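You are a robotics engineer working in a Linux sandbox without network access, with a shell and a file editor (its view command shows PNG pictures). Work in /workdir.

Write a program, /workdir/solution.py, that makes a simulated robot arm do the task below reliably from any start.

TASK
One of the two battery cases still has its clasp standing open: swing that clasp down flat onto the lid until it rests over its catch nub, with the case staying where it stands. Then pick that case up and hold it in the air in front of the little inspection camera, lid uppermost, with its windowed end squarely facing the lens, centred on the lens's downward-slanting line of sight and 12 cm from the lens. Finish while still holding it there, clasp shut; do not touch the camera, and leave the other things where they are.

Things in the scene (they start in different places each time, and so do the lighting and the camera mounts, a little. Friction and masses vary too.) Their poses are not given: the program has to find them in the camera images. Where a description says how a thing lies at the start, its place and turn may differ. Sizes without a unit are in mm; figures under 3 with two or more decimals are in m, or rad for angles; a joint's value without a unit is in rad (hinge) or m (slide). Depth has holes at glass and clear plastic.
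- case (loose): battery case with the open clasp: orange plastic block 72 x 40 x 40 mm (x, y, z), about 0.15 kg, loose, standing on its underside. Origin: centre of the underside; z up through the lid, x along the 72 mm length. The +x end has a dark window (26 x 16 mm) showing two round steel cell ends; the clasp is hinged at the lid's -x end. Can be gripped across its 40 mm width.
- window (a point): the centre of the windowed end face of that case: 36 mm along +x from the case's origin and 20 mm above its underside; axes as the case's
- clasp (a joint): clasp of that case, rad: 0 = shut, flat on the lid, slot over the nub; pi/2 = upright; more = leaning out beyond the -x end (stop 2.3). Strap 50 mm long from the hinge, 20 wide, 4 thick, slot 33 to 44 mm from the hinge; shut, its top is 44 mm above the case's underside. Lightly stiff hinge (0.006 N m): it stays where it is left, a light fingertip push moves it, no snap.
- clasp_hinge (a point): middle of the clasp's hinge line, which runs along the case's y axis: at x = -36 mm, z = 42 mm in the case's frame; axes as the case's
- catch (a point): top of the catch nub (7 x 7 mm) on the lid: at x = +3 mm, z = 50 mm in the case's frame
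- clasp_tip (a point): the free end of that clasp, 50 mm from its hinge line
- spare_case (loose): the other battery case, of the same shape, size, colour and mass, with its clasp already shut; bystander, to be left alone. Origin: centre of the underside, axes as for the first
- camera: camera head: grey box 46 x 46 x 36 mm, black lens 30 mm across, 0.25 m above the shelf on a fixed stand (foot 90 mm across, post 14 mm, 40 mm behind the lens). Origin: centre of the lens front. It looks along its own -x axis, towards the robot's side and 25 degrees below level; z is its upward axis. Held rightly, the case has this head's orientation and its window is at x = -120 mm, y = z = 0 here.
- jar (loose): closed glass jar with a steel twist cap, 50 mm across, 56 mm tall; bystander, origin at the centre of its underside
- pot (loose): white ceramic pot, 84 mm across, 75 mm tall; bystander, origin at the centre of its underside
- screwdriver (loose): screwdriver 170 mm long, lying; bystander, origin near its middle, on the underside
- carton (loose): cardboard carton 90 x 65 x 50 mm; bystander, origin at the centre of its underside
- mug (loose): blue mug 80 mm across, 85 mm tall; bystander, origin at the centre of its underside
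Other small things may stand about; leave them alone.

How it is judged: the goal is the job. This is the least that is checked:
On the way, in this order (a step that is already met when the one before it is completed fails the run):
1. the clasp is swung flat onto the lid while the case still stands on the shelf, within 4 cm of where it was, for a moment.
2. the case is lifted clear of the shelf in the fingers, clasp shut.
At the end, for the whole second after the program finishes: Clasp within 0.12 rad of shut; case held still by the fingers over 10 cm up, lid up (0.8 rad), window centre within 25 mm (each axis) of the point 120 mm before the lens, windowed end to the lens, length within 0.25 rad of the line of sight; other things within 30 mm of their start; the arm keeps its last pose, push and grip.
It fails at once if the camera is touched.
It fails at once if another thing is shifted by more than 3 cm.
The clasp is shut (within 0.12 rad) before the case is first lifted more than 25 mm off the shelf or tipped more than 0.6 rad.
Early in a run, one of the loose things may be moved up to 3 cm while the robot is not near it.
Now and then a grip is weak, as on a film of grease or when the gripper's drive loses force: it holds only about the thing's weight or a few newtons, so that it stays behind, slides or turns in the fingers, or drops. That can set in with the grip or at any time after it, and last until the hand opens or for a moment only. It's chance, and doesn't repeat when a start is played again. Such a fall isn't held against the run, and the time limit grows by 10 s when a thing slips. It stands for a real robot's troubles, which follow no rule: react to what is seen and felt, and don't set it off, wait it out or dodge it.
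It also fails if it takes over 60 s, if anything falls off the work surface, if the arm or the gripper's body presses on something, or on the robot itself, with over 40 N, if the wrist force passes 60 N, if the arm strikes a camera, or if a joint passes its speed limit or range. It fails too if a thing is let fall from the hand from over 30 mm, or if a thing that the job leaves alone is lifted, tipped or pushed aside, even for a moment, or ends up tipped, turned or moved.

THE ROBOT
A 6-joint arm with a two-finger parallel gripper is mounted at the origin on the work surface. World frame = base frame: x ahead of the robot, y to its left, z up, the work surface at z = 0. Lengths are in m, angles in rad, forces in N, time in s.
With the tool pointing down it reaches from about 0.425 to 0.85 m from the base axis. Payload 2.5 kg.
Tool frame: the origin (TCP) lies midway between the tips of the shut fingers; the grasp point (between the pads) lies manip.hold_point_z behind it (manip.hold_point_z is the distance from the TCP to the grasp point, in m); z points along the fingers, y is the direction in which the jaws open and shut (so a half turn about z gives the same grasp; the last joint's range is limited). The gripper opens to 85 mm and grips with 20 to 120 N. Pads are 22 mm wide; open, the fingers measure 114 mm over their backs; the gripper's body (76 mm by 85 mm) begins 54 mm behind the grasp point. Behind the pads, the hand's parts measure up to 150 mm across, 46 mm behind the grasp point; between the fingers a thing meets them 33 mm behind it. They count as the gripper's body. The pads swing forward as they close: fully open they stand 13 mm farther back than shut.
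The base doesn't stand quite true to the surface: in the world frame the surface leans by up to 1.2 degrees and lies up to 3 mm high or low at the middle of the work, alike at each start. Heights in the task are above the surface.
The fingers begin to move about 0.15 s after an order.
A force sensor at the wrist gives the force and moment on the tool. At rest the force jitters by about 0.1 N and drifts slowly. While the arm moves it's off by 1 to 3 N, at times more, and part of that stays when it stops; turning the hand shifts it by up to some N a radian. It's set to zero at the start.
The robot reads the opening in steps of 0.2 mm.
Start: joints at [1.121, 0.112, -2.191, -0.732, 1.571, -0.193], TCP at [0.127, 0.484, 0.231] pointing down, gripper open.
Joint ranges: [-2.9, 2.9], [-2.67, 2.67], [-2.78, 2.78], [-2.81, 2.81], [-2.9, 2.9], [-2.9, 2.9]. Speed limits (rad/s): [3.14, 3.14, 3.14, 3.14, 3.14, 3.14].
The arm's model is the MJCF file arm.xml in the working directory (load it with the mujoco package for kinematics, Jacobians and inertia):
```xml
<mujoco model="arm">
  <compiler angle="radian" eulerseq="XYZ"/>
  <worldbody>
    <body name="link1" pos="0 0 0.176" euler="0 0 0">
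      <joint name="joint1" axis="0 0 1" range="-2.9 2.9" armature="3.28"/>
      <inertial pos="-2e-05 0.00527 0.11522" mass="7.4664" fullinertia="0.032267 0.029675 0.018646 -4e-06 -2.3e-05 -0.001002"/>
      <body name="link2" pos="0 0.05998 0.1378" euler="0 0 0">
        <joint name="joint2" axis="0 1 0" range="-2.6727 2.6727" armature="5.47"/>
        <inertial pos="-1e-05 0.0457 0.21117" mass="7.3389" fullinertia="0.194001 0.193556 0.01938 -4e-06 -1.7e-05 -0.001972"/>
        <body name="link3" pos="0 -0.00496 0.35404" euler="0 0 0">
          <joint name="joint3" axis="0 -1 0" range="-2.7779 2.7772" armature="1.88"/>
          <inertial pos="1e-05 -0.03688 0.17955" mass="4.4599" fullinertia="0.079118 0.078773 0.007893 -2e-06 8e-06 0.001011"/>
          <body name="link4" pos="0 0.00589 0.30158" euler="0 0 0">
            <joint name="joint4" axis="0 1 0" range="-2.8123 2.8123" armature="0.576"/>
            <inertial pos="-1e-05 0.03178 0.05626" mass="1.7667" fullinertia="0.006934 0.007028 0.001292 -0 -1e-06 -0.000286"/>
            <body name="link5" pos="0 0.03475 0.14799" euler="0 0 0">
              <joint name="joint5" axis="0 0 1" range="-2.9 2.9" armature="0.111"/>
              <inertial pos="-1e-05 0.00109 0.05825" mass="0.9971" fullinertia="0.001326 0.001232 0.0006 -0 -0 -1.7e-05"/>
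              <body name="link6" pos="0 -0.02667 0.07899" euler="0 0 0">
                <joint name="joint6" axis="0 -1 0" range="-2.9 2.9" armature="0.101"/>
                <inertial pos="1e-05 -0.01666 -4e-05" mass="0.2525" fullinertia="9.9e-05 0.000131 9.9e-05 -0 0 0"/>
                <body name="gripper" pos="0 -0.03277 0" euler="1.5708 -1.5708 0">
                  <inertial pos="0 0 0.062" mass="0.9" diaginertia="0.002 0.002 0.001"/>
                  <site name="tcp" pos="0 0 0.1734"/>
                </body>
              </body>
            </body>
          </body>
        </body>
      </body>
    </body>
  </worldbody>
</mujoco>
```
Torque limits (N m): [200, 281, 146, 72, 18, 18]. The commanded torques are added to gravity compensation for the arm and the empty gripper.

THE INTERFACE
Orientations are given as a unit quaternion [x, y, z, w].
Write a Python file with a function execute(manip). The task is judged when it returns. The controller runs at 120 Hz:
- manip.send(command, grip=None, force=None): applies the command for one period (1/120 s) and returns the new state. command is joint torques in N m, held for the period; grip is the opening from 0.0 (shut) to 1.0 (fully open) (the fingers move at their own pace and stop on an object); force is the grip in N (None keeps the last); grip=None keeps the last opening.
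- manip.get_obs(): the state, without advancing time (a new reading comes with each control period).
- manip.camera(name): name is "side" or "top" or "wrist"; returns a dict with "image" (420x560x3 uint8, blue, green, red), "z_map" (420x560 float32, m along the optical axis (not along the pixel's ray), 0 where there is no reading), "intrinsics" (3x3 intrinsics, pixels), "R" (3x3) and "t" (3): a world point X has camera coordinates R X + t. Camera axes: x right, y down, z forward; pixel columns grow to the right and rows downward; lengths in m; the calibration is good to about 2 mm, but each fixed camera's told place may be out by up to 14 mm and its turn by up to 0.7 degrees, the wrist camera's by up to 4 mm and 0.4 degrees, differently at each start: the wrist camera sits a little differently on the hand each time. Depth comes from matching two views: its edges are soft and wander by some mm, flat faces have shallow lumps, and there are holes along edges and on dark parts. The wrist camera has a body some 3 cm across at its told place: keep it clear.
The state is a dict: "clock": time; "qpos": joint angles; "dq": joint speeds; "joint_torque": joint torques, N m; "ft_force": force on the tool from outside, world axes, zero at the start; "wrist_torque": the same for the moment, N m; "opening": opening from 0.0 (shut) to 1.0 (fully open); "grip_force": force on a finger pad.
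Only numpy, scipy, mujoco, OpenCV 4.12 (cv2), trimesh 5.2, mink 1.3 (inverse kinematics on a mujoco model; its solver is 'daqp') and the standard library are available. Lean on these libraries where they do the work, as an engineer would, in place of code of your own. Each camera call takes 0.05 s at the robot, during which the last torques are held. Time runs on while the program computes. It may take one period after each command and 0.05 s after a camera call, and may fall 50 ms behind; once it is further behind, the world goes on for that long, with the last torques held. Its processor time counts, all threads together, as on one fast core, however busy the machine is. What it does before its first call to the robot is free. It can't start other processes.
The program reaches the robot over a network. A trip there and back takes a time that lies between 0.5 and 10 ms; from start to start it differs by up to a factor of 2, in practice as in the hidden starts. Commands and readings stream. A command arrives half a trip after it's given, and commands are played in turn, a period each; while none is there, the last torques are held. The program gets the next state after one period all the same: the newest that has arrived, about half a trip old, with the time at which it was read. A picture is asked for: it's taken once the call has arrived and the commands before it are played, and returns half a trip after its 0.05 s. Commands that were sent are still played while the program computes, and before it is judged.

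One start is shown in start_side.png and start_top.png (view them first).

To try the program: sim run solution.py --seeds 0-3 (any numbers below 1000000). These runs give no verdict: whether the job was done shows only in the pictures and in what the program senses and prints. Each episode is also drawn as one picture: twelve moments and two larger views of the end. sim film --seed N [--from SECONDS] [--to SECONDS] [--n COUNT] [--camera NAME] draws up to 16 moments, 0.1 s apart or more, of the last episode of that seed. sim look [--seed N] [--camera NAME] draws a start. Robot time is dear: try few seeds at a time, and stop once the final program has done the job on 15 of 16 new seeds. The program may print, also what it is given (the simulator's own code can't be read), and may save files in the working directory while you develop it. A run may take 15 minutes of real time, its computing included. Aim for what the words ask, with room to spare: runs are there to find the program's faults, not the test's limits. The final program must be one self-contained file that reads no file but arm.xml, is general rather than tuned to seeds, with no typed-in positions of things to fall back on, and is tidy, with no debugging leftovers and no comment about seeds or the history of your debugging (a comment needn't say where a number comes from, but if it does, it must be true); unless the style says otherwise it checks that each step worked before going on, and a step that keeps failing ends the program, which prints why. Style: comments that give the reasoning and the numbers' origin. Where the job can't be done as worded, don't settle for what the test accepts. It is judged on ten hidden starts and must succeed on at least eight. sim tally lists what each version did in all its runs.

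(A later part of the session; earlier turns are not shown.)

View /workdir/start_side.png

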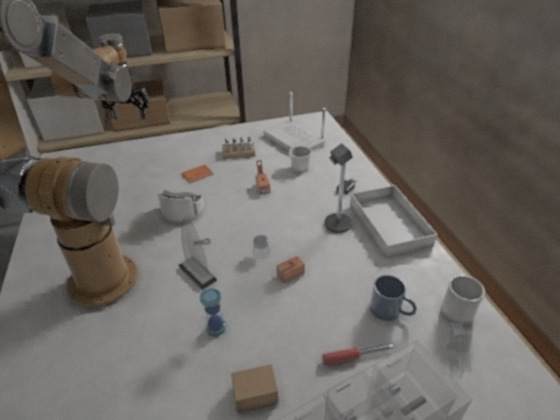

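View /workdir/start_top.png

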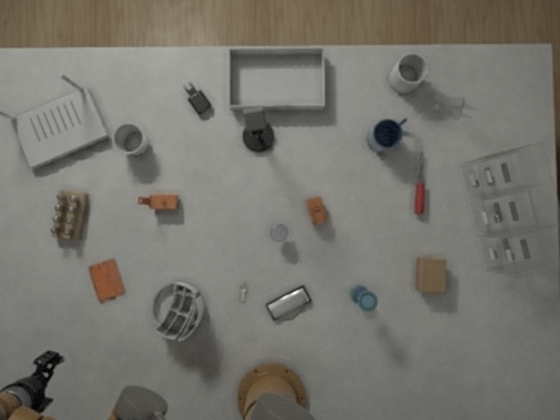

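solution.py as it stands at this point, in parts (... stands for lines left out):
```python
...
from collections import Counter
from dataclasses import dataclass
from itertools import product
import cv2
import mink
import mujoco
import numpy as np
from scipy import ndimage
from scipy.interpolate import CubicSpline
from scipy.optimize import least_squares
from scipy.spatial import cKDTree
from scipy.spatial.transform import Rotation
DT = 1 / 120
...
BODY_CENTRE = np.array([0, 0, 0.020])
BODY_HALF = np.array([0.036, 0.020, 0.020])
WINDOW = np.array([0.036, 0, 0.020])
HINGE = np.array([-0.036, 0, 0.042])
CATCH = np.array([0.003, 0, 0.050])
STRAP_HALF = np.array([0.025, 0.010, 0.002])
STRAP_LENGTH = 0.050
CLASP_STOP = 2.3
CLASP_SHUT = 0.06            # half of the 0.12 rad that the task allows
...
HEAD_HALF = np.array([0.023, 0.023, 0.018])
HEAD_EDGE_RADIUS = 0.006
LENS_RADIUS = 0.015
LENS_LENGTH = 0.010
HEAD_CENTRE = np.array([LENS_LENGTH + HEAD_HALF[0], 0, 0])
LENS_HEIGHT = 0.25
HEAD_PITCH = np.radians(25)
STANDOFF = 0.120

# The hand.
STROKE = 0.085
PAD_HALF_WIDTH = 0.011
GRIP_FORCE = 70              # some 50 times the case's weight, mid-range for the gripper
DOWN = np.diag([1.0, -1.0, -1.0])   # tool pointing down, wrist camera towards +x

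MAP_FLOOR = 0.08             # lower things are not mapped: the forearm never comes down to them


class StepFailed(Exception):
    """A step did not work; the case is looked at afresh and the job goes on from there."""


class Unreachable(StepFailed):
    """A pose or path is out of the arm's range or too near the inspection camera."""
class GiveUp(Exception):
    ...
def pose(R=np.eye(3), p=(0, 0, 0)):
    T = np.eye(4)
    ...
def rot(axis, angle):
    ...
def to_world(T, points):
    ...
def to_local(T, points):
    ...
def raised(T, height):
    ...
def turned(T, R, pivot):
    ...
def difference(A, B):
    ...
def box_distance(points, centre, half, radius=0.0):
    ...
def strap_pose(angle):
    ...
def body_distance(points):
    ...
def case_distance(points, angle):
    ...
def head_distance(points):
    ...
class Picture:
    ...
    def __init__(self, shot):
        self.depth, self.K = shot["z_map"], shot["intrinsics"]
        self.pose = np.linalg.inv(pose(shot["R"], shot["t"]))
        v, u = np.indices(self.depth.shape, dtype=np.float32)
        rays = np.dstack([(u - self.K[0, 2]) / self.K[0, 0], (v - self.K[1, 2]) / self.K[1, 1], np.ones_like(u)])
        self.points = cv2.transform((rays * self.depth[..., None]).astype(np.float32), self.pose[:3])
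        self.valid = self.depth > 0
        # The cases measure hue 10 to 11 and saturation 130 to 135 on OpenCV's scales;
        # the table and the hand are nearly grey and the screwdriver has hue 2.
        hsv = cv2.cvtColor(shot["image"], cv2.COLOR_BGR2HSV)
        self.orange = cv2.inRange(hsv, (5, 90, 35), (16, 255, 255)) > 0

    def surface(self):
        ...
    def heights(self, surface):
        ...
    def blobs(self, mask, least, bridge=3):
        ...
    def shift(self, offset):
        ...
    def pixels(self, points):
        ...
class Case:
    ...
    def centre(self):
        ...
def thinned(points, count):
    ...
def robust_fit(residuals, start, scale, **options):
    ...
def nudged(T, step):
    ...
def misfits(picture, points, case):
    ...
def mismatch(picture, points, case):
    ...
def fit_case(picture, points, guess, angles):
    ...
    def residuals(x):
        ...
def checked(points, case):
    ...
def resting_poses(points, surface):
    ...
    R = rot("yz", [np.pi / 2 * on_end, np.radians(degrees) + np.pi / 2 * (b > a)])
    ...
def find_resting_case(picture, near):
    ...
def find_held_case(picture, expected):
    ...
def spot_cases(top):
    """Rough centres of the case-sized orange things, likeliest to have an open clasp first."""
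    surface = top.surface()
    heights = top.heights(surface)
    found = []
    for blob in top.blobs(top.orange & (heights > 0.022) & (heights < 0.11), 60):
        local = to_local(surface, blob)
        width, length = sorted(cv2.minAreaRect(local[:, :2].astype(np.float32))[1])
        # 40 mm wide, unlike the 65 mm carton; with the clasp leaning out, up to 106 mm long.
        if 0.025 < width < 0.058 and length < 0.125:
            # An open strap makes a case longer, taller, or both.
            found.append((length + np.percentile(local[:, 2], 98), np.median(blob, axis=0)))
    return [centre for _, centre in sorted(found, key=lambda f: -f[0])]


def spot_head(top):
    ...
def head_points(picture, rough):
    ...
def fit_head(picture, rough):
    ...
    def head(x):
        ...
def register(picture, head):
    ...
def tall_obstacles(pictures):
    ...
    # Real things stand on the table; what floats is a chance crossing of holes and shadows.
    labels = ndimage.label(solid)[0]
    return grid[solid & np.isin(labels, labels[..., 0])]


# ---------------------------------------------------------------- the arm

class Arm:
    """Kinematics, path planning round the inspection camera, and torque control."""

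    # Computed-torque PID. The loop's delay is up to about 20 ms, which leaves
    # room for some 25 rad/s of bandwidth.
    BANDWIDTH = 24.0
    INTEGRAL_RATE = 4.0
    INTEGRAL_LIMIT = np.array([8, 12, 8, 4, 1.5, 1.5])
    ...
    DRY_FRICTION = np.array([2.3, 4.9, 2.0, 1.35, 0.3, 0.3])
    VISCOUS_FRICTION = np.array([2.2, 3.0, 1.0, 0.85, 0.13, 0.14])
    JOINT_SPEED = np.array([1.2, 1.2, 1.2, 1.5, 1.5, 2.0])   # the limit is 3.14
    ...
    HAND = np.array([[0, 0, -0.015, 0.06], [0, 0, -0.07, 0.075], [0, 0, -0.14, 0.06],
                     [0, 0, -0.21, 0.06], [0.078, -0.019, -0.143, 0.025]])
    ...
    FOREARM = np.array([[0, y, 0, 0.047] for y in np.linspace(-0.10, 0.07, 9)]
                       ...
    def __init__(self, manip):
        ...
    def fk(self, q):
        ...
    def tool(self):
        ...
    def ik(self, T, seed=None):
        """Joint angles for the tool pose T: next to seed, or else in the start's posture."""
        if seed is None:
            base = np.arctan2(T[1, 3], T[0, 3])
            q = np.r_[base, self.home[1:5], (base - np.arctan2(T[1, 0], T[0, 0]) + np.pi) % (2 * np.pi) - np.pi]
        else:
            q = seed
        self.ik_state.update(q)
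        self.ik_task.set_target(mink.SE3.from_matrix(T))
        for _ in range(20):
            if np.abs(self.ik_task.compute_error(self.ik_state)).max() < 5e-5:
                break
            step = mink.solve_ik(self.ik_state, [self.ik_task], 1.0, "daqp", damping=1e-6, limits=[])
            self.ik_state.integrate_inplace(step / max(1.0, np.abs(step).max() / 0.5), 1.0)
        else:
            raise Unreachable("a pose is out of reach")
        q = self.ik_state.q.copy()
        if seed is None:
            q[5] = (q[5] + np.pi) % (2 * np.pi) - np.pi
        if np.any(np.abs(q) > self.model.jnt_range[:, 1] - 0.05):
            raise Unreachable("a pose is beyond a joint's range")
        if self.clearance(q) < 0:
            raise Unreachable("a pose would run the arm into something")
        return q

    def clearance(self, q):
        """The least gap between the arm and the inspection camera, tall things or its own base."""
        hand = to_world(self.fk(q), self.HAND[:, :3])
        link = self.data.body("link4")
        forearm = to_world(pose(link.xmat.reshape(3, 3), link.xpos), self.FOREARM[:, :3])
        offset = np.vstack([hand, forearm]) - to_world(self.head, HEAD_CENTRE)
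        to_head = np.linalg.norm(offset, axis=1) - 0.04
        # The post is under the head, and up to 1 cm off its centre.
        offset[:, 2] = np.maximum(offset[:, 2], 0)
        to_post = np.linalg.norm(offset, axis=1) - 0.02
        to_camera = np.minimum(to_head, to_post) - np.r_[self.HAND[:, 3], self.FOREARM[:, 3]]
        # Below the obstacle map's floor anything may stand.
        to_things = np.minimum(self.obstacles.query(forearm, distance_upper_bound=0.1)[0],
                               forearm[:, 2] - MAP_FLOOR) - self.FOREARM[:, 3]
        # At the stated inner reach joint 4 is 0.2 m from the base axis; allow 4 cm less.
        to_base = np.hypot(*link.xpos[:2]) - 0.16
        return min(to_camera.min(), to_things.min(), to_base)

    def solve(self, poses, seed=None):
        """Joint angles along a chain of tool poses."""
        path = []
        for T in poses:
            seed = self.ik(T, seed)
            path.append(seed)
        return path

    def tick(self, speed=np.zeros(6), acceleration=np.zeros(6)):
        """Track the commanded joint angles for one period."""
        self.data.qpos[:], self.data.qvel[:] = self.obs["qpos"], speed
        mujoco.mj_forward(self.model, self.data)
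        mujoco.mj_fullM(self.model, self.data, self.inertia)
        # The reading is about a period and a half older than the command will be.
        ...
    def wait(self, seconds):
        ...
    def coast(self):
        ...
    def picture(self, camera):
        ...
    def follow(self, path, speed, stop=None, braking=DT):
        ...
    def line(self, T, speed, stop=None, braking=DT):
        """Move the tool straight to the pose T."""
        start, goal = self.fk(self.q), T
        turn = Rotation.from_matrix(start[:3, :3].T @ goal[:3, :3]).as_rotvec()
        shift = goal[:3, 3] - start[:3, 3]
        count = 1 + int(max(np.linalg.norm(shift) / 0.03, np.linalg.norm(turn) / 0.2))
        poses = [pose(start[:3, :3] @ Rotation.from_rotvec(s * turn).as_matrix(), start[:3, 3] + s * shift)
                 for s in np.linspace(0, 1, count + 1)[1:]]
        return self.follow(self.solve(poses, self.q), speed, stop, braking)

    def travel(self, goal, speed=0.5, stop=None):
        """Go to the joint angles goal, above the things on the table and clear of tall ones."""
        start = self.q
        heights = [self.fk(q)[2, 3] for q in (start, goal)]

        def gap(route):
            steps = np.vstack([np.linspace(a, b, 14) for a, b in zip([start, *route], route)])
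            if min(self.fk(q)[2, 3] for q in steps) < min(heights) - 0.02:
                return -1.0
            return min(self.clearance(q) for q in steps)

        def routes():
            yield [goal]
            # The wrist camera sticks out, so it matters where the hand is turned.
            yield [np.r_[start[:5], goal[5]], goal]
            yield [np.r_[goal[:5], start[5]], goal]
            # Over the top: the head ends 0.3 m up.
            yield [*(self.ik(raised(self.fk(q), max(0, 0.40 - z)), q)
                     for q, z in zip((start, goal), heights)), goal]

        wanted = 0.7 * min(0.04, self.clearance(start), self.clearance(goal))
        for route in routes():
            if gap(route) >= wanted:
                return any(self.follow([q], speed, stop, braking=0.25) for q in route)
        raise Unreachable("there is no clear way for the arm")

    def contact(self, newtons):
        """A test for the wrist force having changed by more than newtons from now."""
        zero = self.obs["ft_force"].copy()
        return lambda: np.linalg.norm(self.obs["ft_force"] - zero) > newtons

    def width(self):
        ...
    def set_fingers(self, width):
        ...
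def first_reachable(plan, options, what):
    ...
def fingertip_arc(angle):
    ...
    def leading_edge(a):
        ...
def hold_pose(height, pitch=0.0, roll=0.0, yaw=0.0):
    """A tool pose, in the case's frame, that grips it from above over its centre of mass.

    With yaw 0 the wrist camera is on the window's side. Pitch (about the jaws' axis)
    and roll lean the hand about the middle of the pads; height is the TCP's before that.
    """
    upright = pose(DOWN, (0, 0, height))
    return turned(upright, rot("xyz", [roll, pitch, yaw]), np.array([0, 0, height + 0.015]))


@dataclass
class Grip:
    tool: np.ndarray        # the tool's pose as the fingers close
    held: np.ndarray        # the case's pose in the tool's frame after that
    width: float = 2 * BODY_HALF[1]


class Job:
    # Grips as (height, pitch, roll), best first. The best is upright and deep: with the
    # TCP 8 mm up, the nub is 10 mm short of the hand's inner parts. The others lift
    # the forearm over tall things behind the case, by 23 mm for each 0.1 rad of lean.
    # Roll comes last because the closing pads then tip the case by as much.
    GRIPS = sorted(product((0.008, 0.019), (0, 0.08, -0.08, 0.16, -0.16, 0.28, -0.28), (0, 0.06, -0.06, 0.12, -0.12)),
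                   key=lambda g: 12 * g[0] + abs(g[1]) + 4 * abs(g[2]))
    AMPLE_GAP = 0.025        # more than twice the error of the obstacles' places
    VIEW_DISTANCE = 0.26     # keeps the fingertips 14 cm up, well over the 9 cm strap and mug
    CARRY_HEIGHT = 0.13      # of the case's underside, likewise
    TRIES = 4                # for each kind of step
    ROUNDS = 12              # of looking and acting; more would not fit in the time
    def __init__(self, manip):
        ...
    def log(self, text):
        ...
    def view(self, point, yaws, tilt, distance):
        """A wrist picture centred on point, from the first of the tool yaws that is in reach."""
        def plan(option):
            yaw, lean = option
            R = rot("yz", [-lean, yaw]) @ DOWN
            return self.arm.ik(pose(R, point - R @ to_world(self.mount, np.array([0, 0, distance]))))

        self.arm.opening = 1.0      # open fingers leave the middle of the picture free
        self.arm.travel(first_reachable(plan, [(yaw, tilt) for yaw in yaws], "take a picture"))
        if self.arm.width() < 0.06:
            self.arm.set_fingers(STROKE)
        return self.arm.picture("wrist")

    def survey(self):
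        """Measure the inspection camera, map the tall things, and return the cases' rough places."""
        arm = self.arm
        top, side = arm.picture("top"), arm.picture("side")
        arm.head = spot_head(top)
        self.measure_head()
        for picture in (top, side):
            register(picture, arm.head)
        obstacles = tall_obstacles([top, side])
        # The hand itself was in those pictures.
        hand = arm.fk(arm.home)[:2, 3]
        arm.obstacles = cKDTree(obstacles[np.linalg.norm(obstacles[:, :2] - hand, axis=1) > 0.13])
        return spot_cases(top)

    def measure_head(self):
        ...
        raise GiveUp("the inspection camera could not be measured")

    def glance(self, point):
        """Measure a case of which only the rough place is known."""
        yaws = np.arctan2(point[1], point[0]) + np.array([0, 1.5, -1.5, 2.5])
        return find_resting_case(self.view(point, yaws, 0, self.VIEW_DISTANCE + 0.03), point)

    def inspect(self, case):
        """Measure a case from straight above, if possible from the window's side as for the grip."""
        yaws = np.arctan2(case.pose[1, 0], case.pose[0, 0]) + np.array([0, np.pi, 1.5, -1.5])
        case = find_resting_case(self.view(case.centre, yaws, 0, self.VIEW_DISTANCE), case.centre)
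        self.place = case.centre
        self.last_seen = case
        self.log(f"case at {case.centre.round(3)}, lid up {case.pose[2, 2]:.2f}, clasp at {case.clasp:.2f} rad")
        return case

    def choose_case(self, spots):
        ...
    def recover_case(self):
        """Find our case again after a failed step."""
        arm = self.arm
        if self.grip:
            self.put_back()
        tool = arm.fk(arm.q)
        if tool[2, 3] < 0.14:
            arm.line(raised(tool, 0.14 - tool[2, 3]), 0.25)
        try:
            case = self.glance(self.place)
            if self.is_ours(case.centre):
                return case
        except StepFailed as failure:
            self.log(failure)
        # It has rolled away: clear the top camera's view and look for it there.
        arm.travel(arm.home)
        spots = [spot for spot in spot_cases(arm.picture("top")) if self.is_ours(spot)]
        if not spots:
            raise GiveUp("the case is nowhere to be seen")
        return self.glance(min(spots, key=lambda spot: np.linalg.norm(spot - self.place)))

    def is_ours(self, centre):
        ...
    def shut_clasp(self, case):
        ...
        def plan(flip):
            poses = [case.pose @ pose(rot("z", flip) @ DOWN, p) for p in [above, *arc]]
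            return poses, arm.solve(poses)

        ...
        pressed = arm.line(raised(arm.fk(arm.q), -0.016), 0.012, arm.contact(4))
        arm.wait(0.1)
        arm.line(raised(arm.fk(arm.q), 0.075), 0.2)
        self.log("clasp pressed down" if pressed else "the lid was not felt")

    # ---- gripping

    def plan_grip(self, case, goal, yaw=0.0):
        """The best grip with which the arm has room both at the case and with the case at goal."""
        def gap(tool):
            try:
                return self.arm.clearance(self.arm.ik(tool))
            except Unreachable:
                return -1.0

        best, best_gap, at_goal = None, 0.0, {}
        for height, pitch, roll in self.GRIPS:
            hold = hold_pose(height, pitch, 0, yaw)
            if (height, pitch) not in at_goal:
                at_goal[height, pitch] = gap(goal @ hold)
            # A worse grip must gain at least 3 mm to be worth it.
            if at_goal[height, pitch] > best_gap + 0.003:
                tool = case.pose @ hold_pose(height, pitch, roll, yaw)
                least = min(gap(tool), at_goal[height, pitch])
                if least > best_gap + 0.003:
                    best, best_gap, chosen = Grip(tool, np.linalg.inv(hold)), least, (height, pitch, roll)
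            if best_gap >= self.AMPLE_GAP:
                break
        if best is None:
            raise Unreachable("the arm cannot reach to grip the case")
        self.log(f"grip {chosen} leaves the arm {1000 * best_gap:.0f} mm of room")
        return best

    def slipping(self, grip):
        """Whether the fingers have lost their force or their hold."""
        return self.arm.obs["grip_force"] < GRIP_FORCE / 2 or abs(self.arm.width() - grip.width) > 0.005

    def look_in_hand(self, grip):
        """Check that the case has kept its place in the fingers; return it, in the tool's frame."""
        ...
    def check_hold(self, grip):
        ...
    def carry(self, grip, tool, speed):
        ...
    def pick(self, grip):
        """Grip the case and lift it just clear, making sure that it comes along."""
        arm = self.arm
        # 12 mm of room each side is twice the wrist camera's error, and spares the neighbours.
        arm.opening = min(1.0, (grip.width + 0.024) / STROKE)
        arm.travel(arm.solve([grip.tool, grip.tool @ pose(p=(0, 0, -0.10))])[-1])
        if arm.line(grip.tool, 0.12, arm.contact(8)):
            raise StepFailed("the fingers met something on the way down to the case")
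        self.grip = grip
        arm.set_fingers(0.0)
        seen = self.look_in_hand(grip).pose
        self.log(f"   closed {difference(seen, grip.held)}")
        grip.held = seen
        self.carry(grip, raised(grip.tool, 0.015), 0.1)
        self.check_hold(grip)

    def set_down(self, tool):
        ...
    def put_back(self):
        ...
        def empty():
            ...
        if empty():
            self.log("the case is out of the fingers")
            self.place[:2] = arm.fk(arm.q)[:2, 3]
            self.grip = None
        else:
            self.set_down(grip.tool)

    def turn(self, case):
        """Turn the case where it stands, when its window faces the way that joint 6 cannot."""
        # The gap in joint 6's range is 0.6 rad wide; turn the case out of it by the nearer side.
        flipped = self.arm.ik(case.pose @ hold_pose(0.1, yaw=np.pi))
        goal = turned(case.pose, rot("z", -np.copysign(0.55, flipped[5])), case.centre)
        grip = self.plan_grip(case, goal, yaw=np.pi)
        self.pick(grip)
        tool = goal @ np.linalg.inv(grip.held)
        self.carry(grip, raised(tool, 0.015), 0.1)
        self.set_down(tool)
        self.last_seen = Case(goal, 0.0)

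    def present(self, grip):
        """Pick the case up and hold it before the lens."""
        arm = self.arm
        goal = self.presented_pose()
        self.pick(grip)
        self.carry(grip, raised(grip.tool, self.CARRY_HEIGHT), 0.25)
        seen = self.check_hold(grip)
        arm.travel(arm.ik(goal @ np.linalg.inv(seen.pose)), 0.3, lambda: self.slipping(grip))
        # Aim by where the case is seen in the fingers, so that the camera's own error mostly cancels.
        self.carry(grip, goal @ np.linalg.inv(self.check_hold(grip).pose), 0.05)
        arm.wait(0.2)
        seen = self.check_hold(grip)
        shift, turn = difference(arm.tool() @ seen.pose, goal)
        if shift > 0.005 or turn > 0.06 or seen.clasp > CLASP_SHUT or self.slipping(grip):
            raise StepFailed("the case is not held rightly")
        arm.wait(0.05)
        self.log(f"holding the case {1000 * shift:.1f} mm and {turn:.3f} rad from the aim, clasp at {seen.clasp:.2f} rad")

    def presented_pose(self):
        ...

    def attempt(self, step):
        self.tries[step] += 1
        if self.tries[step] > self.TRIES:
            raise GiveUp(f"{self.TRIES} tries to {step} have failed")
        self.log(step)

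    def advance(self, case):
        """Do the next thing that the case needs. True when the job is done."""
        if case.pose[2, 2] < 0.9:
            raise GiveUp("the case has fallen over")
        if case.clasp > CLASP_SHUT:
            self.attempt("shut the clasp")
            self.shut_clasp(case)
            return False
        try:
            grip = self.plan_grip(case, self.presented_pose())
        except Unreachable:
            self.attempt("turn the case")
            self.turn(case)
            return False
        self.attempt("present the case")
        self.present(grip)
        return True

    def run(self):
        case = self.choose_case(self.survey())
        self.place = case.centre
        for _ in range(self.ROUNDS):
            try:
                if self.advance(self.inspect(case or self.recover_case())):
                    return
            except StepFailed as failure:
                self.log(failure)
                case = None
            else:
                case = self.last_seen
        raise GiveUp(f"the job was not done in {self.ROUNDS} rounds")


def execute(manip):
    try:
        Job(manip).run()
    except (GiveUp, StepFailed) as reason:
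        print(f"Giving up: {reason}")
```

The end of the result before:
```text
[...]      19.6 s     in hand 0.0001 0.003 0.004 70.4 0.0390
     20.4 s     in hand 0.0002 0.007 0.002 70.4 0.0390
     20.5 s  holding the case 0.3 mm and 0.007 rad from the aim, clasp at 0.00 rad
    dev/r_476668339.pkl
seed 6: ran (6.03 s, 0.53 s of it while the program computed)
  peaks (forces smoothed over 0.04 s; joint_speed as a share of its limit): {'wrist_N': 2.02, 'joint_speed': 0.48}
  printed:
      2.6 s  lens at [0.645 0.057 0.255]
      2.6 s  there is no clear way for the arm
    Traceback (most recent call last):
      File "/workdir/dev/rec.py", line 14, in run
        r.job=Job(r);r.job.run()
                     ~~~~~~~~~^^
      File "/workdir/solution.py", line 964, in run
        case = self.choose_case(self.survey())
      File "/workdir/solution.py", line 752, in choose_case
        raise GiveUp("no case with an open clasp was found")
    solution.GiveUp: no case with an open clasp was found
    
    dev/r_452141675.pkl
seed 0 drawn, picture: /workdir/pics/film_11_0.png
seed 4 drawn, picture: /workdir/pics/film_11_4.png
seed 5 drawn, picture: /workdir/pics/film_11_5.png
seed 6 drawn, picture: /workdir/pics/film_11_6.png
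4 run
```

```bash
cd /workdir; wc -l solution.py; grep -n "^def \|^class \|    def " solution.py | awk '{print $2,$3}' | sort | uniq -d
cat > dev/replay.py <<'E'
import sys,pickle,glob,time;sys.path.insert(0,'.')
from solution import *
np.set_printoptions(precision=3,suppress=True,linewidth=170)
def load(f):
    L,P=pickle.load(open(f,'rb'));top,side=Picture(P[1][1]),Picture(P[2][1])
    h=fit_head(Picture(P[3][1]),spot_head(top))
    for p in(top,side):register(p,h)
    class M:
        i=0
        def get_obs(s):return dict(qpos=L[0,1:7],dq=np.zeros(6),clock=0)
        def send(s,*a):return s.get_obs()
        def camera(s,n):return P[0][1]
    J=Job(M());A=J.arm;A.head=h;O=tall_obstacles([top,side]);A.obstacles=cKDTree(O)
    return J,top,side,O,L,P
if __name__=='__main__':
  vis=[]
  for f in sys.argv[1:]:
    J,top,side,O,L,P=load(f);print(spot_cases(top))
    A=O[np.linalg.norm(O[:,:2]-(.25,-.04),axis=1)<.08];print(A[A[:,2]>A[:,2].max()-.001])
    im=np.zeros((84,155),'u1');np.maximum.at(im,(83-((O[:,0]-.18)/.008+.5).astype(int),154-((O[:,1]+.6)/.008+.5).astype(int)),(O[:,2]*800).astype('u1'))
    vis.append(np.hstack([cv2.resize(cv2.applyColorMap(im,cv2.COLORMAP_TURBO),None,fx=5,fy=5,interpolation=0),P[1][1]['image']]))
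  cv2.imwrite('dev/a.png',np.vstack(vis))
E
python dev/replay.py dev/r_475480754.pkl dev/r_452141675.pkl dev/r_476668339.pkl
```

View /workdir/dev/a.png

```text
982 solution.py
def __init__(self,
[array([ 0.05 , -0.038,  0.046]), array([ 0.477, -0.132,  0.04 ]), array([ 0.378, -0.334,  0.049]), array([0.488, 0.212, 0.041])]
[[ 0.26  -0.064  0.215]
 [ 0.26  -0.056  0.215]]
[array([0.588, 0.286, 0.042]), array([ 0.511, -0.232,  0.047])]
[[ 0.252 -0.064  0.225]
 [ 0.26  -0.072  0.225]]
[array([0.439, 0.181, 0.039]), array([ 0.462, -0.142,  0.042])]
[[ 0.26  -0.056  0.215]]
```

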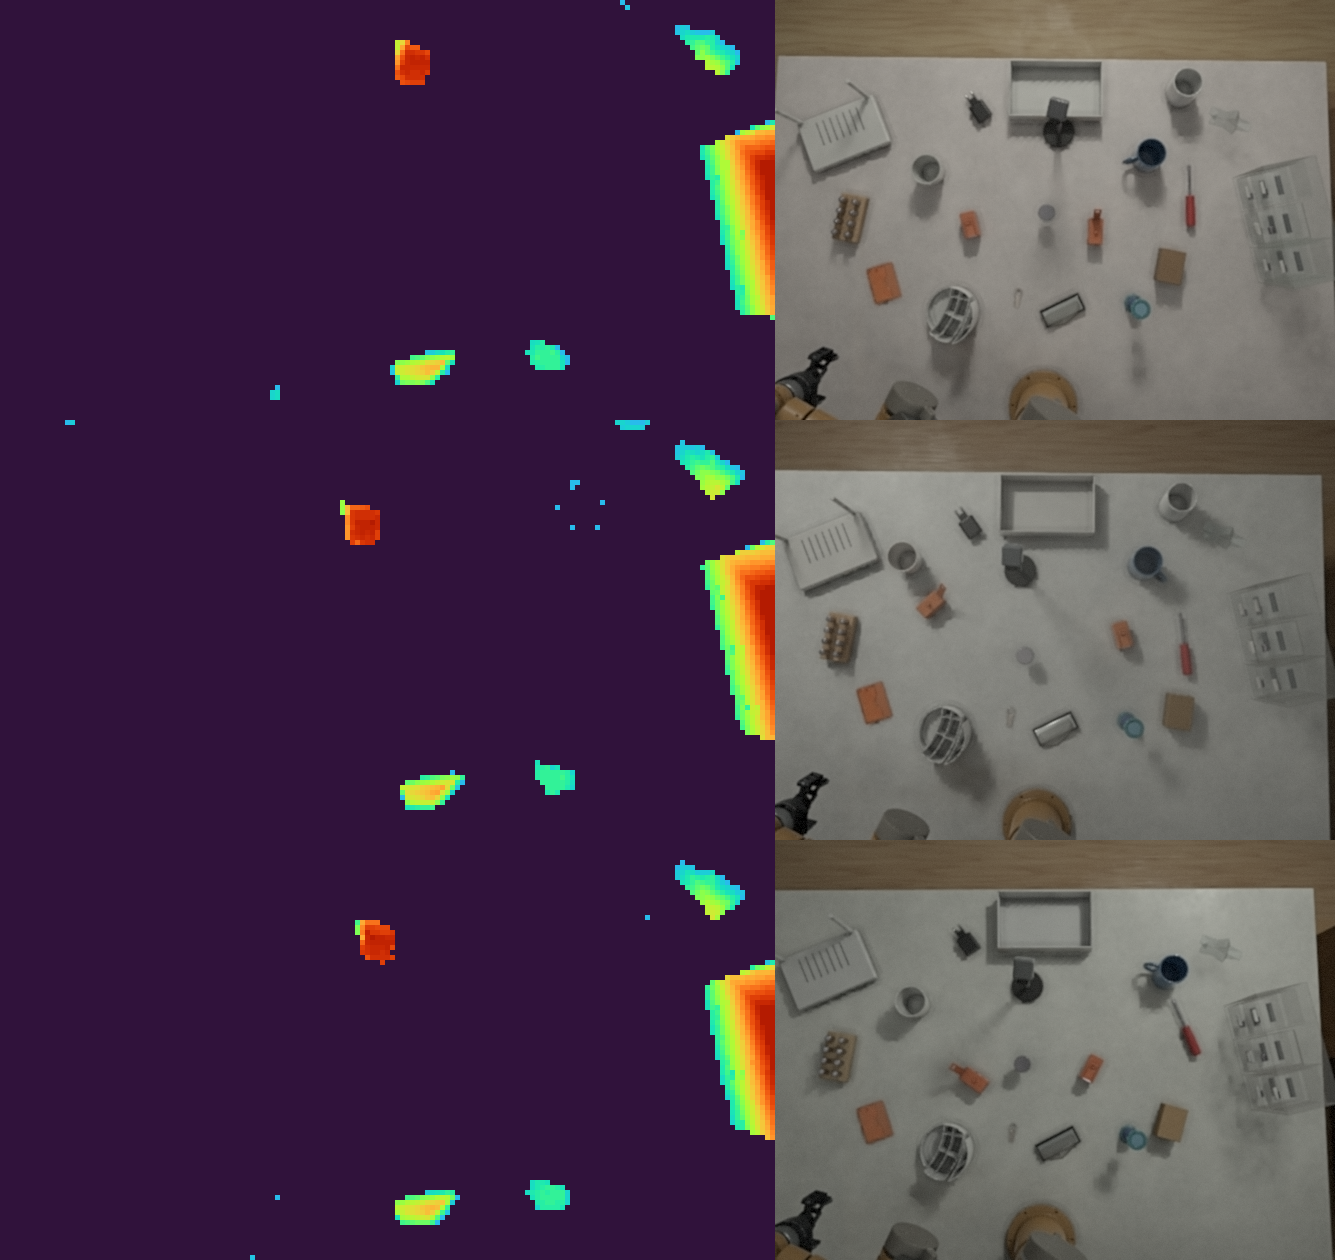

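```bash
cd /workdir; python - <<'E'
s=open('solution.py').read()
def rep(a,b):
    global s
    assert s.count(a)==1,(s.count(a),a)
    s=s.replace(a,b)
rep('''        if self.clearance(q) < 0:
            raise Unreachable("a pose would run the arm into something")
        return q
''','''        return q

    def reach(self, T, seed=None, room=0.0):
        """As ik, for a pose in which the arm must also keep `room` from everything."""
        q = self.ik(T, seed)
        if self.clearance(q) < room:
            raise Unreachable("a pose would run the arm into something")
        return q
''')
rep('''    def solve(self, poses, seed=None):
        """Joint angles along a chain of tool poses."""
        path = []
        for T in poses:
            seed = self.ik(T, seed)
            path.append(seed)
        return path

''','')
rep('''        """Move the tool straight to the pose T."""''','''        """Move the tool straight to the pose T: for short moves between poses known to be clear."""''')
rep("return self.follow(self.solve(poses, self.q), speed, stop, braking)","return self.follow(chain(self.ik, poses, self.q), speed, stop, braking)")
rep('''class Arm:''','''def chain(solve, poses, q=None):
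    """Joint angles for a run of tool poses, each solved from the one before."""
    return [q := solve(T, q) for T in poses]


class Arm:''')
rep("return poses, arm.solve(poses)","return poses, chain(arm.reach, poses)")
rep("arm.travel(arm.solve([grip.tool, grip.tool @ pose(p=(0, 0, -0.10))])[-1])","arm.travel(arm.reach(grip.tool @ pose(p=(0, 0, -0.10)), arm.ik(grip.tool)))")
rep("return self.arm.ik(pose(R, point - R @ to_world(self.mount, np.array([0, 0, distance]))))","return self.arm.reach(pose(R, point - R @ to_world(self.mount, np.array([0, 0, distance]))), room=0.015)")
rep('''        to_things = np.minimum(self.obstacles.query(forearm, distance_upper_bound=0.1)[0],
                               forearm[:, 2] - MAP_FLOOR) - self.FOREARM[:, 3]''','''        to_things = np.minimum(self.obstacles.query(forearm, distance_upper_bound=0.1)[0] + MAP_EXCESS,
                               forearm[:, 2] - MAP_FLOOR) - self.FOREARM[:, 3]''')
rep("never comes down to them\n","never comes down to them\nMAP_EXCESS = 0.005           # the mapped hull of a clear thing was found to stand 5 to 15 mm proud of it\n")
a=s.index("        def routes():");b=s.index("        wanted = 0.7")
s=s[:a]+'''        def routes():
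            yield [goal]
            # Swing the base, or turn the hand with its protruding camera, first or last.
            for alone in np.eye(6, dtype=bool)[[0, 5]]:
                yield [np.where(alone, goal, start), goal]
                yield [np.where(alone, start, goal), goal]
            # Draw in to the start posture, which is well inside the camera's stand, and swing there.
            yield [*(np.r_[q[0], self.home[1:5], q[5]] for q in (start, goal)), goal]
            yield [*(np.r_[q[0], self.home[1:5], start[5]] for q in (start, goal)), np.r_[goal[:5], start[5]], goal]

'''+s[b:]
rep('''        wanted = 0.7 * min(0.04, self.clearance(start), self.clearance(goal))
        for route in routes():
            if gap(route) >= wanted:
                return any(self.follow([q], speed, stop, braking=0.25) for q in route)
        raise Unreachable("there is no clear way for the arm")
''','''        # The first route with 3 cm to spare (or as much as its ends have), or else the roomiest.
        ample = min(0.03, self.clearance(start) - 0.002, self.clearance(goal) - 0.002)
        route = next((r for r in routes() if gap(r) >= ample), None) or max(routes(), key=gap)
        if gap(route) < min(ample, 0.01):
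            raise Unreachable("there is no clear way for the arm")
        return any(self.follow([q], speed, stop, braking=0.25) for q in route)
''')
rep('''        heights = [self.fk(q)[2, 3] for q in (start, goal)]
''','''        lowest = min(0.14, self.fk(start)[2, 3], self.fk(goal)[2, 3]) - 0.015
''')
rep("< min(heights) - 0.02:","< lowest:")
rep("np.linspace(a, b, 14)","np.linspace(a, b, 20)")
# spotting
rep('''        self.orange = cv2.inRange(hsv, (5, 90, 35), (16, 255, 255)) > 0
''','''        self.orange = cv2.inRange(hsv, (5, 90, 35), (14, 255, 255)) > 0
''')
rep("the table and the hand are nearly grey and the screwdriver has hue 2.","the table and the hand are nearly grey, the screwdriver redder and the carton yellower.")
rep('''        if 0.025 < width < 0.058 and length < 0.125:''','''        # The arm's own base is orange-brown too.
        if 0.025 < width < 0.058 and length < 0.125 and np.hypot(*blob[0, :2]) > 0.25:''')
a=s.index("    def plan_grip");b=s.index("    def slipping")
s=s[:a]+'''    def plan_grip(self, case_pose, goal, yaw=0.0):
        """The best grip that leaves the arm room with the case both at case_pose and at goal, or None."""
        def room(tool):
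            try:
                return self.arm.clearance(self.arm.ik(tool))
            except Unreachable:
                return -1.0

        best, needed, at_goal = None, 0.003, {}
        for height, pitch, roll in self.GRIPS:
            hold = hold_pose(height, pitch, 0, yaw)
            if (height, pitch) not in at_goal:
                at_goal[height, pitch] = room(goal @ hold)
            if at_goal[height, pitch] < needed:
                continue
            tool = case_pose @ hold_pose(height, pitch, roll, yaw)
            least = min(room(tool), at_goal[height, pitch])
            if least >= needed:
                best = Grip(tool, np.linalg.inv(hold), least)
                best.chosen = (height, pitch, roll)
                needed = least + 0.003      # what a less good grip must offer to be worth it
                if least >= self.AMPLE_ROOM:
                    break
        return best

    def plan_turn(self, case, room):
        """A grip and a goal for turning the case where it stands, if that offers more than `room`.

        A window that faces the robot can lie in the 0.6 rad gap in joint 6's range.
        It also means that a grip leaning so as to lift the forearm at the table
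        lowers the forearm in front of the lens.
        """
        best = None
        for angle in (0.55, -0.55, 1.0, -1.0):
            goal = turned(case.pose, rot("z", angle), case.centre)
            after = self.plan_grip(goal, self.presented_pose())
            if after is None or after.room <= room:
                continue
            grip = self.plan_grip(case.pose, goal, yaw=np.pi) or self.plan_grip(case.pose, goal)
            if grip and min(grip.room, after.room) > room:
                best, room = (grip, goal), min(grip.room, after.room) + 0.003
                if room >= self.AMPLE_ROOM:
                    break
        return best

'''+s[b:]
rep("    AMPLE_GAP = 0.025        # more than twice the error of the obstacles' places\n","    AMPLE_ROOM = 0.025       # more than twice the error of the obstacles' places\n    SCANT_ROOM = 0.012       # with less than this, try to find the case a better heading first\n")
rep('''    width: float = 2''','''    room: float             # the arm's least clearance with this grip
    width: float = 2''')
a=s.index("    def turn(self, case)");b=s.index("    def present(self")
s=s[:a]+'''    def move_case(self, grip, goal):
        """Pick the case up and stand it at the pose goal, close by."""
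        self.pick(grip)
        tool = goal @ np.linalg.inv(grip.held)
        self.carry(grip, raised(tool, 0.015), 0.1)
        self.set_down(tool)

'''+s[b:]
a=s.index("    def advance");b=s.index("def execute")
s=s[:a]+'''    def advance(self, case):
        """Do the next thing that the case needs. Return the pose it should then have, or None when done."""
        if case.pose[2, 2] < 0.9:
            raise GiveUp("the case has fallen over")
        if case.clasp > CLASP_SHUT:
            self.attempt("shut the clasp")
            self.shut_clasp(case)
            return case.pose
        grip = self.plan_grip(case.pose, self.presented_pose())
        if grip is None or (grip.room < self.SCANT_ROOM and not self.tries["turn the case"]):
            turn = self.plan_turn(case, grip.room + 0.005 if grip else 0.0)
            if turn:
                self.attempt("turn the case")
                self.move_case(*turn)
                return turn[1]
        if grip is None:
            raise GiveUp("the arm has no way to grip the case")
        self.attempt("present the case")
        self.present(grip)
        return None

    def run(self):
        expected = self.choose_case(self.survey()).pose
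        lost = False
        for _ in range(self.ROUNDS):
            try:
                if lost:
                    expected, lost = self.recover_case().pose, False
                expected = self.advance(self.inspect(expected))
                if expected is None:
                    return
            except StepFailed as failure:
                self.log(failure)
                lost = True
        raise GiveUp(f"the job was not done in {self.ROUNDS} rounds")


'''+s[b:]
a=s.index("    def inspect");b=s.index("        self.log(f\"case at")
s=s[:a]+'''    def inspect(self, expected):
        """Measure the case at about the pose expected, if possible from the side it will be gripped from."""
        self.place = to_world(expected, BODY_CENTRE)
        yaws = np.arctan2(expected[1, 0], expected[0, 0]) + np.array([0, 0.6, -0.6, np.pi, 1.5, -1.5])
        case = find_resting_case(self.view(self.place, yaws, 0, self.VIEW_DISTANCE), self.place)
        self.place = case.centre
'''+s[b:]
rep("arm.travel(arm.ik(goal @ np.linalg.inv(seen.pose))","arm.travel(arm.reach(goal @ np.linalg.inv(seen.pose))")
rep("        arm = self.arm\n        # 12 mm of room","        arm = self.arm\n        self.log(f'   grip {grip.chosen} room {grip.room:.3f}')\n        # 12 mm of room")
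rep('''        def plan(option):
            yaw, lean = option
            R = rot("yz", [-lean, yaw]) @ DOWN''','''        def plan(yaw):
            R = rot("yz", [-tilt, yaw]) @ DOWN''')
rep("first_reachable(plan, [(yaw, tilt) for yaw in yaws],","first_reachable(plan, yaws,")
open('solution.py','w').write(s)
E
cat > dev/mc.py <<'E'
# kinematic-only check of the planner
import sys,time;sys.path.insert(0,'dev');sys.path.insert(0,'.')
from replay import *
import solution as S
from multiprocessing import Pool
J0,top,side,O,L,P=load('dev/r_452141675.pkl')
O=O[(np.linalg.norm(O[:,:2]-to_world(J0.arm.head,HEAD_CENTRE)[:2],axis=1)>.08)&(O[:,1]<.35)]
def trial(i):
    r=np.random.default_rng(i)
    class M:
        def get_obs(s):return dict(qpos=L[0,1:7],dq=np.zeros(6),clock=0)
        def send(s,*a):return s.get_obs()
        def camera(s,n):return P[0][1]
    J=Job(M());A=J.arm;A.obstacles=cKDTree(O);msgs=[];J.log=lambda t:msgs.append(str(t))
    hp=np.array([r.uniform(.62,.73),r.uniform(-.08,.08),.252]);A.head=pose(rot('yz',[-HEAD_PITCH,r.uniform(-.32,.32)]),hp)
    while 1:
        c=np.array([r.uniform(.40,.62),r.choice([-1,1])*r.uniform(.1,.32),0])
        if np.hypot(*c[:2])>.43 and np.linalg.norm(c[:2]-hp[:2]-(.04,0))>.19:break
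    yaw=r.uniform(-np.pi,np.pi);W=dict(case=Case(pose(rot('z',yaw),c),r.uniform(1.2,2.25)),t=0,gap=1,n=0,v=0,held=None)
    def tick(speed=np.zeros(6),acceleration=None):
        W['t']+=DT;W['n']+=1;W['v']=max(W['v'],abs(speed).max())
        if W['n']%6==0:W['gap']=min(W['gap'],A.clearance(A.q))
        closed=J.grip is not None and A.opening==0
        if closed: W['case']=Case(A.fk(A.q)@J.grip.held,0)
        A.obs=dict(qpos=A.q,dq=speed,clock=W['t'],ft_force=np.zeros(3),grip_force=70,opening=.04/.085 if closed else A.opening)
    A.tick=tick;A.coast=tick;tick();A.picture=lambda n:A.wait(.4)
    S.find_resting_case=lambda p,n:W['case'];h=A.head;S.fit_head=lambda p,r:h
    J.look_in_hand=lambda g:Case(g.held,0)
    sc=J.shut_clasp
    def shut(c):sc(c);W['case']=Case(c.pose,0)
    J.shut_clasp=shut
    J.survey=lambda:(J.measure_head(),[c+(0,0,.04)])[1]
    t=time.process_time()
    try:J.run();ok='ok'
    except (GiveUp,StepFailed) as e:ok=str(e)
    return i,ok,c[:2],hp[:2],round(yaw,2),round(W['t'],1),round(W['gap'],3),round(W['v'],2),dict(J.tries),[m for m in msgs if 'grip ' in m or 'arm' in m or 'pose' in m],round(time.process_time()-t,1)
if __name__=='__main__':
    R=Pool(4).map(trial,range(int(sys.argv[1])))
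    for x in R:
        if x[1]!='ok' or x[6]<.008 or any('grip ' not in m for m in x[9]):print(*x)
    print(len(R),sum(x[1]=='ok' for x in R),'turns',sum('turn the case' in x[8] for x in R),'t',np.percentile([x[5] for x in R],[50,100]),'v',max(x[7] for x in R),'cpu',np.percentile([x[-1] for x in R],[50,100]))
    print(Counter(m.split(' room')[0] for x in R for m in x[9]))
E
python - <<'E'
import sys;sys.path.insert(0,'/workdir/dev');import os;os.chdir('/workdir')
from replay import *
for f in glob.glob('dev/r_4*'):
    J,top,side,O,L,P=load(f);print(spot_cases(top))
    for k in (1,4):
        p=Picture(P[k][1]);hsv=cv2.cvtColor(P[k][1]['image'],cv2.COLOR_BGR2HSV)
        m=(hsv[...,1]>90)&(hsv[...,0]<25)&p.valid&(p.points[...,2]>.025)&(p.points[...,0]>.3)
        N,Lb,St,_=cv2.connectedComponentsWithStats(m.astype('u1'))
        for i in range(1,N):
            if St[i,4]>150:print('   ',k,St[i,4],np.median(p.points[Lb==i],0),np.percentile(hsv[Lb==i][:,0],[5,50,95]),np.percentile(hsv[Lb==i][:,1],[5,50]))
E
OMP_NUM_THREADS=1 python dev/mc.py 300
```

```text
[array([ 0.45 , -0.125,  0.041]), array([0.487, 0.278, 0.042])]
    1 176 [ 0.529 -0.381  0.028] [1. 2. 3.] [104.75 136.  ]
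    1 152 [0.512 0.568 0.038] [14. 15. 16.] [ 92. 103.]
    1 392 [0.499 0.275 0.046] [11. 11. 12.] [ 99.55 132.  ]
    1 366 [ 0.462 -0.127  0.044] [10. 11. 12.] [ 97. 130.]
    1 678 [ 0.382 -0.375  0.052] [15. 15. 15.] [92. 97.]
    4 6166 [ 0.456 -0.145  0.042] [ 9. 10. 10.] [116. 154.]
[array([ 0.477, -0.132,  0.04 ]), array([0.488, 0.212, 0.041])]
    1 269 [0.477 0.212 0.03 ] [9. 9. 9.] [107. 131.]
    1 309 [ 0.471 -0.134  0.03 ] [9. 9. 9.] [109. 139.]
    1 517 [ 0.37  -0.334  0.038] [15. 15. 16.] [92. 94.]
    4 5920 [ 0.498 -0.144  0.038] [7. 8. 8.] [114. 149.]
    4 3547 [ 0.388 -0.311  0.043] [12. 12. 13.] [ 98. 105.]
[array([0.588, 0.286, 0.042]), array([ 0.511, -0.232,  0.047])]
    1 396 [0.587 0.286 0.042] [10. 11. 11.] [ 96. 117.]
    1 326 [ 0.511 -0.232  0.048] [10. 11. 11.] [ 94. 118.]
    1 197 [ 0.447 -0.409  0.03 ] [1. 2. 3.] [ 94. 115.]
    4 2401 [ 0.451 -0.404  0.028] [0. 0. 1.] [134. 164.]
    4 5503 [ 0.516 -0.231  0.045] [ 8. 10. 10.] [109. 148.]
    4 1890 [ 0.35  -0.381  0.05 ] [12. 14. 15.] [103. 115.]
[array([0.439, 0.181, 0.039]), array([ 0.462, -0.142,  0.042])]
    1 300 [ 0.458 -0.142  0.035] [ 9.  9. 10.] [104.9 136. ]
    1 380 [0.437 0.182 0.031] [ 9.  9. 10.] [106.9 139. ]
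    1 339 [ 0.321 -0.351  0.04 ] [17. 18. 18.] [91. 95.]
    4 5913 [0.414 0.197 0.037] [8. 8. 8.] [120. 156.]
2 ok [ 0.42 -0.26] [ 0.649 -0.032] -1.96 17.7 0.003 2.0 {'shut the clasp': 1, 'present the case': 1} ['   grip (0.019, 0.28, 0) room 0.029'] 0.2
4 ok [ 0.418 -0.183] [0.724 0.002] 1.9 18.3 0.003 2.0 {'shut the clasp': 1, 'present the case': 1} ['   grip (0.019, -0.08, 0.12) room 0.013'] 0.2
15 ok [ 0.41  -0.132] [0.696 0.051] 1.37 18.0 0.007 2.0 {'shut the clasp': 1, 'present the case': 1} ['   grip (0.019, 0, 0.12) room 0.017'] 0.4
16 ok [ 0.477 -0.105] [ 0.682 -0.011] 2.35 19.5 0.002 2.0 {'shut the clasp': 1, 'present the case': 1} ['   grip (0.019, -0.08, 0.12) room 0.012'] 0.3
17 ok [ 0.481 -0.185] [ 0.713 -0.054] -0.45 17.6 0.003 1.5 {'shut the clasp': 1, 'present the case': 1} ['   grip (0.008, 0.16, 0) room 0.034'] 0.2
20 ok [ 0.515 -0.116] [ 0.651 -0.006] -2.52 22.6 0.004 2.0 {'shut the clasp': 1, 'present the case': 1} ['   grip (0.019, -0.16, -0.06) room 0.027'] 0.4
25 ok [ 0.481 -0.142] [ 0.638 -0.08 ] 3.08 23.2 0.007 2.0 {'shut the clasp': 1, 'present the case': 1} ['   grip (0.008, -0.16, -0.12) room 0.028'] 0.4
28 ok [ 0.407 -0.172] [0.714 0.062] 2.36 30.4 0.005 2.0 {'shut the clasp': 1, 'turn the case': 1, 'present the case': 1} ['   grip (0.008, 0.28, 0) room 0.027', '   grip (0.019, -0.08, -0.12) room 0.010'] 0.9
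57 ok [ 0.475 -0.134] [ 0.695 -0.005] -0.44 17.6 0.006 1.5 {'shut the clasp': 1, 'present the case': 1} ['   grip (0.008, 0.28, 0) room 0.052'] 0.2
59 ok [ 0.483 -0.135] [0.685 0.052] -3.11 19.5 0.007 2.0 {'shut the clasp': 1, 'present the case': 1} ['   grip (0.019, -0.08, -0.12) room 0.020'] 0.3
63 ok [ 0.511 -0.138] [0.682 0.079] -0.83 17.5 0.003 1.5 {'shut the clasp': 1, 'present the case': 1} ['   grip (0.008, 0.16, 0) room 0.036'] 0.2
72 ok [ 0.425 -0.168] [ 0.712 -0.079] 0.46 17.3 0.006 1.82 {'shut the clasp': 1, 'present the case': 1} ['   grip (0.019, 0.28, 0.06) room 0.026'] 0.3
83 ok [ 0.468 -0.154] [ 0.655 -0.073] 2.44 32.4 0.004 2.0 {'shut the clasp': 1, 'turn the case': 1, 'present the case': 1} ['   grip (0.008, 0.28, 0) room 0.049', '   grip (0.019, -0.16, -0.06) room 0.028'] 0.5
87 ok [ 0.506 -0.141] [0.683 0.045] 0.25 17.6 0.003 1.5 {'shut the clasp': 1, 'present the case': 1} ['   grip (0.008, 0.16, 0) room 0.028'] 0.2
94 4 tries to shut the clasp have failed [ 0.41  -0.158] [0.646 0.046] 0.4 18.8 0.058 1.68 {'shut the clasp': 5} ['the arm cannot reach to the clasp', 'the arm cannot reach to the clasp', 'the arm cannot reach to the clasp', 'the arm cannot reach to the clasp'] 0.2
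106 ok [ 0.502 -0.131] [ 0.728 -0.074] -1.1 17.2 0.002 1.87 {'shut the clasp': 1, 'present the case': 1} ['   grip (0.008, 0.28, 0) room 0.050'] 0.2
109 ok [ 0.473 -0.143] [0.68  0.055] -2.19 18.4 0.002 2.0 {'shut the clasp': 1, 'present the case': 1} ['   grip (0.019, -0.08, -0.12) room 0.018'] 0.3
112 ok [ 0.404 -0.209] [0.633 0.055] 2.06 21.1 0.002 2.0 {'shut the clasp': 1, 'present the case': 1} ['   grip (0.008, -0.16, 0.12) room 0.016'] 0.3
122 ok [ 0.446 -0.211] [ 0.711 -0.052] 1.71 18.4 0.007 2.0 {'shut the clasp': 1, 'present the case': 1} ['   grip (0.019, -0.08, 0.06) room 0.012'] 0.2
140 ok [ 0.449 -0.223] [0.693 0.019] -0.2 17.5 0.002 1.5 {'shut the clasp': 1, 'present the case': 1} ['   grip (0.008, 0.16, 0) room 0.025'] 0.2
141 ok [ 0.44  -0.232] [0.701 0.08 ] -0.73 18.0 0.002 1.37 {'shut the clasp': 1, 'present the case': 1} ['   grip (0.008, 0.16, 0) room 0.029'] 0.2
146 ok [ 0.475 -0.135] [ 0.708 -0.019] -2.44 18.8 0.002 2.0 {'shut the clasp': 1, 'present the case': 1} ['   grip (0.019, 0, -0.12) room 0.012'] 0.3
154 4 tries to shut the clasp have failed [ 0.444 -0.117] [0.684 0.026] 0.16 18.9 0.058 1.5 {'shut the clasp': 5} ['the arm cannot reach to the clasp', 'the arm cannot reach to the clasp', 'the arm cannot reach to the clasp', 'the arm cannot reach to the clasp'] 0.2
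161 ok [ 0.457 -0.138] [0.672 0.036] 1.83 18.4 0.002 2.0 {'shut the clasp': 1, 'present the case': 1} ['   grip (0.019, -0.08, 0.12) room 0.017'] 0.3
166 ok [ 0.451 -0.248] [ 0.699 -0.053] -0.41 17.4 0.003 1.5 {'shut the clasp': 1, 'present the case': 1} ['   grip (0.008, 0.16, 0) room 0.041'] 0.2
167 ok [ 0.434 -0.183] [0.633 0.024] -0.8 17.9 0.007 1.5 {'shut the clasp': 1, 'present the case': 1} ['   grip (0.008, 0.28, 0) room 0.042'] 0.2
172 ok [ 0.467 -0.181] [0.639 0.068] -0.49 17.7 0.003 1.5 {'shut the clasp': 1, 'present the case': 1} ['   grip (0.008, 0.28, 0) room 0.067'] 0.2
180 ok [ 0.446 -0.216] [0.683 0.027] -1.27 18.2 0.002 1.82 {'shut the clasp': 1, 'present the case': 1} ['   grip (0.008, 0.28, 0) room 0.047'] 0.2
193 ok [ 0.429 -0.22 ] [ 0.676 -0.04 ] -0.1 17.6 0.003 1.5 {'shut the clasp': 1, 'present the case': 1} ['   grip (0.008, 0.28, 0) room 0.042'] 0.2
204 ok [ 0.449 -0.144] [0.679 0.05 ] -2.77 18.7 0.002 2.0 {'shut the clasp': 1, 'present the case': 1} ['   grip (0.019, -0.16, -0.06) room 0.015'] 0.3
223 ok [ 0.469 -0.145] [ 0.718 -0.014] -0.65 17.6 0.006 1.5 {'shut the clasp': 1, 'present the case': 1} ['   grip (0.008, 0.28, 0) room 0.049'] 0.2
224 ok [ 0.424 -0.24 ] [ 0.679 -0.039] -1.53 18.2 0.002 2.0 {'shut the clasp': 1, 'present the case': 1} ['   grip (0.008, 0.28, 0) room 0.037'] 0.2
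229 ok [ 0.467 -0.186] [0.717 0.067] 1.23 18.1 0.004 2.0 {'shut the clasp': 1, 'present the case': 1} ['   grip (0.019, -0.08, 0.12) room 0.026'] 0.4
235 ok [ 0.422 -0.177] [ 0.675 -0.069] 2.12 27.6 0.003 2.0 {'shut the clasp': 1, 'turn the case': 1, 'present the case': 1} ['   grip (0.019, 0.28, 0) room 0.019', '   grip (0.019, -0.08, 0.12) room 0.013'] 0.8
240 ok [ 0.492 -0.114] [ 0.693 -0.078] -1.64 18.1 0.002 2.0 {'shut the clasp': 1, 'present the case': 1} ['   grip (0.019, 0.28, -0.06) room 0.027'] 0.3
244 ok [ 0.494 -0.132] [ 0.63  -0.009] 1.13 18.0 0.003 2.0 {'shut the clasp': 1, 'present the case': 1} ['   grip (0.019, 0.28, 0.12) room 0.030'] 0.3
251 ok [ 0.482 -0.155] [0.681 0.062] -1.93 17.8 0.002 2.0 {'shut the clasp': 1, 'present the case': 1} ['   grip (0.008, 0.28, -0.12) room 0.026'] 0.3
254 ok [ 0.439 -0.205] [0.669 0.004] 2.46 32.5 0.006 2.0 {'shut the clasp': 1, 'turn the case': 1, 'present the case': 1} ['   grip (0.008, 0.28, 0) room 0.044', '   grip (0.019, -0.16, -0.06) room 0.028'] 0.7
260 4 tries to shut the clasp have failed [0.42  0.116] [0.722 0.031] 0.02 18.8 0.044 1.5 {'shut the clasp': 5} ['the arm cannot reach to the clasp', 'the arm cannot reach to the clasp', 'the arm cannot reach to the clasp', 'the arm cannot reach to the clasp'] 0.2
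267 ok [ 0.405 -0.268] [ 0.684 -0.018] 0.31 18.3 0.004 1.94 {'shut the clasp': 1, 'present the case': 1} ['   grip (0.019, 0.28, 0) room 0.028'] 0.3
277 ok [ 0.409 -0.224] [ 0.676 -0.041] -2.27 17.9 0.002 2.0 {'shut the clasp': 1, 'present the case': 1} ['   grip (0.019, 0.28, -0.12) room 0.017'] 0.3
289 ok [ 0.444 -0.205] [ 0.713 -0.065] -2.23 18.0 0.002 2.0 {'shut the clasp': 1, 'present the case': 1} ['   grip (0.019, 0, -0.12) room 0.018'] 0.3
291 ok [0.446 0.117] [ 0.641 -0.003] 0.64 18.6 0.001 1.5 {'shut the clasp': 1, 'present the case': 1} ['   grip (0.008, 0.28, 0) room 0.051'] 0.3
296 ok [ 0.43  -0.183] [ 0.693 -0.   ] 1.7 18.7 0.003 2.0 {'shut the clasp': 1, 'present the case': 1} ['   grip (0.019, -0.08, 0.12) room 0.015'] 0.3
297 ok [ 0.467 -0.106] [ 0.628 -0.036] 2.49 32.3 0.002 2.0 {'shut the clasp': 1, 'turn the case': 1, 'present the case': 1} ['   grip (0.008, 0.28, 0) room 0.039', '   grip (0.008, -0.16, -0.12) room 0.014'] 0.7
300 297 turns 29 t [18.7 32.7] v 2.0 cpu [0.2 0.9]
Counter({'   grip (0.008, 0, 0)': 168, '   grip (0.008, 0.08, 0)': 31, '   grip (0.008, 0.28, 0)': 25, '   grip (0.008, 0.16, 0)': 16, 'the arm cannot reach to the clasp': 12, '   grip (0.019, 0, 0)': 10, '   grip (0.019, -0.08, 0.12)': 7, '   grip (0.008, -0.08, 0)': 6, '   grip (0.019, 0.28, 0)': 5, '   grip (0.019, 0, -0.06)': 5, '   grip (0.008, 0, 0.12)': 5, '   grip (0.019, 0, -0.12)': 5, '   grip (0.019, 0, 0.12)': 4, '   grip (0.019, -0.16, -0.06)': 4, '   grip (0.019, -0.08, -0.12)': 3, '   grip (0.019, 0.28, -0.12)': 3, '   grip (0.008, -0.16, -0.12)': 2, '   grip (0.019, -0.08, -0.06)': 2, '   grip (0.019, 0.28, 0.12)': 2, '   grip (0.019, 0.28, 0.06)': 2, '   grip (0.008, -0.08, -0.06)': 2, '   grip (0.008, 0, -0.12)': 2, '   grip (0.019, -0.08, 0)': 2, '   grip (0.008, 0, -0.06)': 2, '   grip (0.019, 0, 0.06)': 1, '   grip (0.008, 0, 0.06)': 1, '   grip (0.019, 0.08, 0.06)': 1, '   grip (0.019, 0.08, 0)': 1, '   grip (0.008, -0.16, -0.06)': 1, '   grip (0.008, -0.08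, 0.12)': 1, '   grip (0.008, -0.16, 0.12)': 1, '   grip (0.019, -0.08, 0.06)': 1, '   grip (0.008, -0.08, -0.12)': 1, '   grip (0.008, -0.16, 0)': 1, '   grip (0.019, 0.28, -0.06)': 1, '   grip (0.008, 0.28, -0.12)': 1, '   grip (0.019, -0.16, 0)': 1})
```

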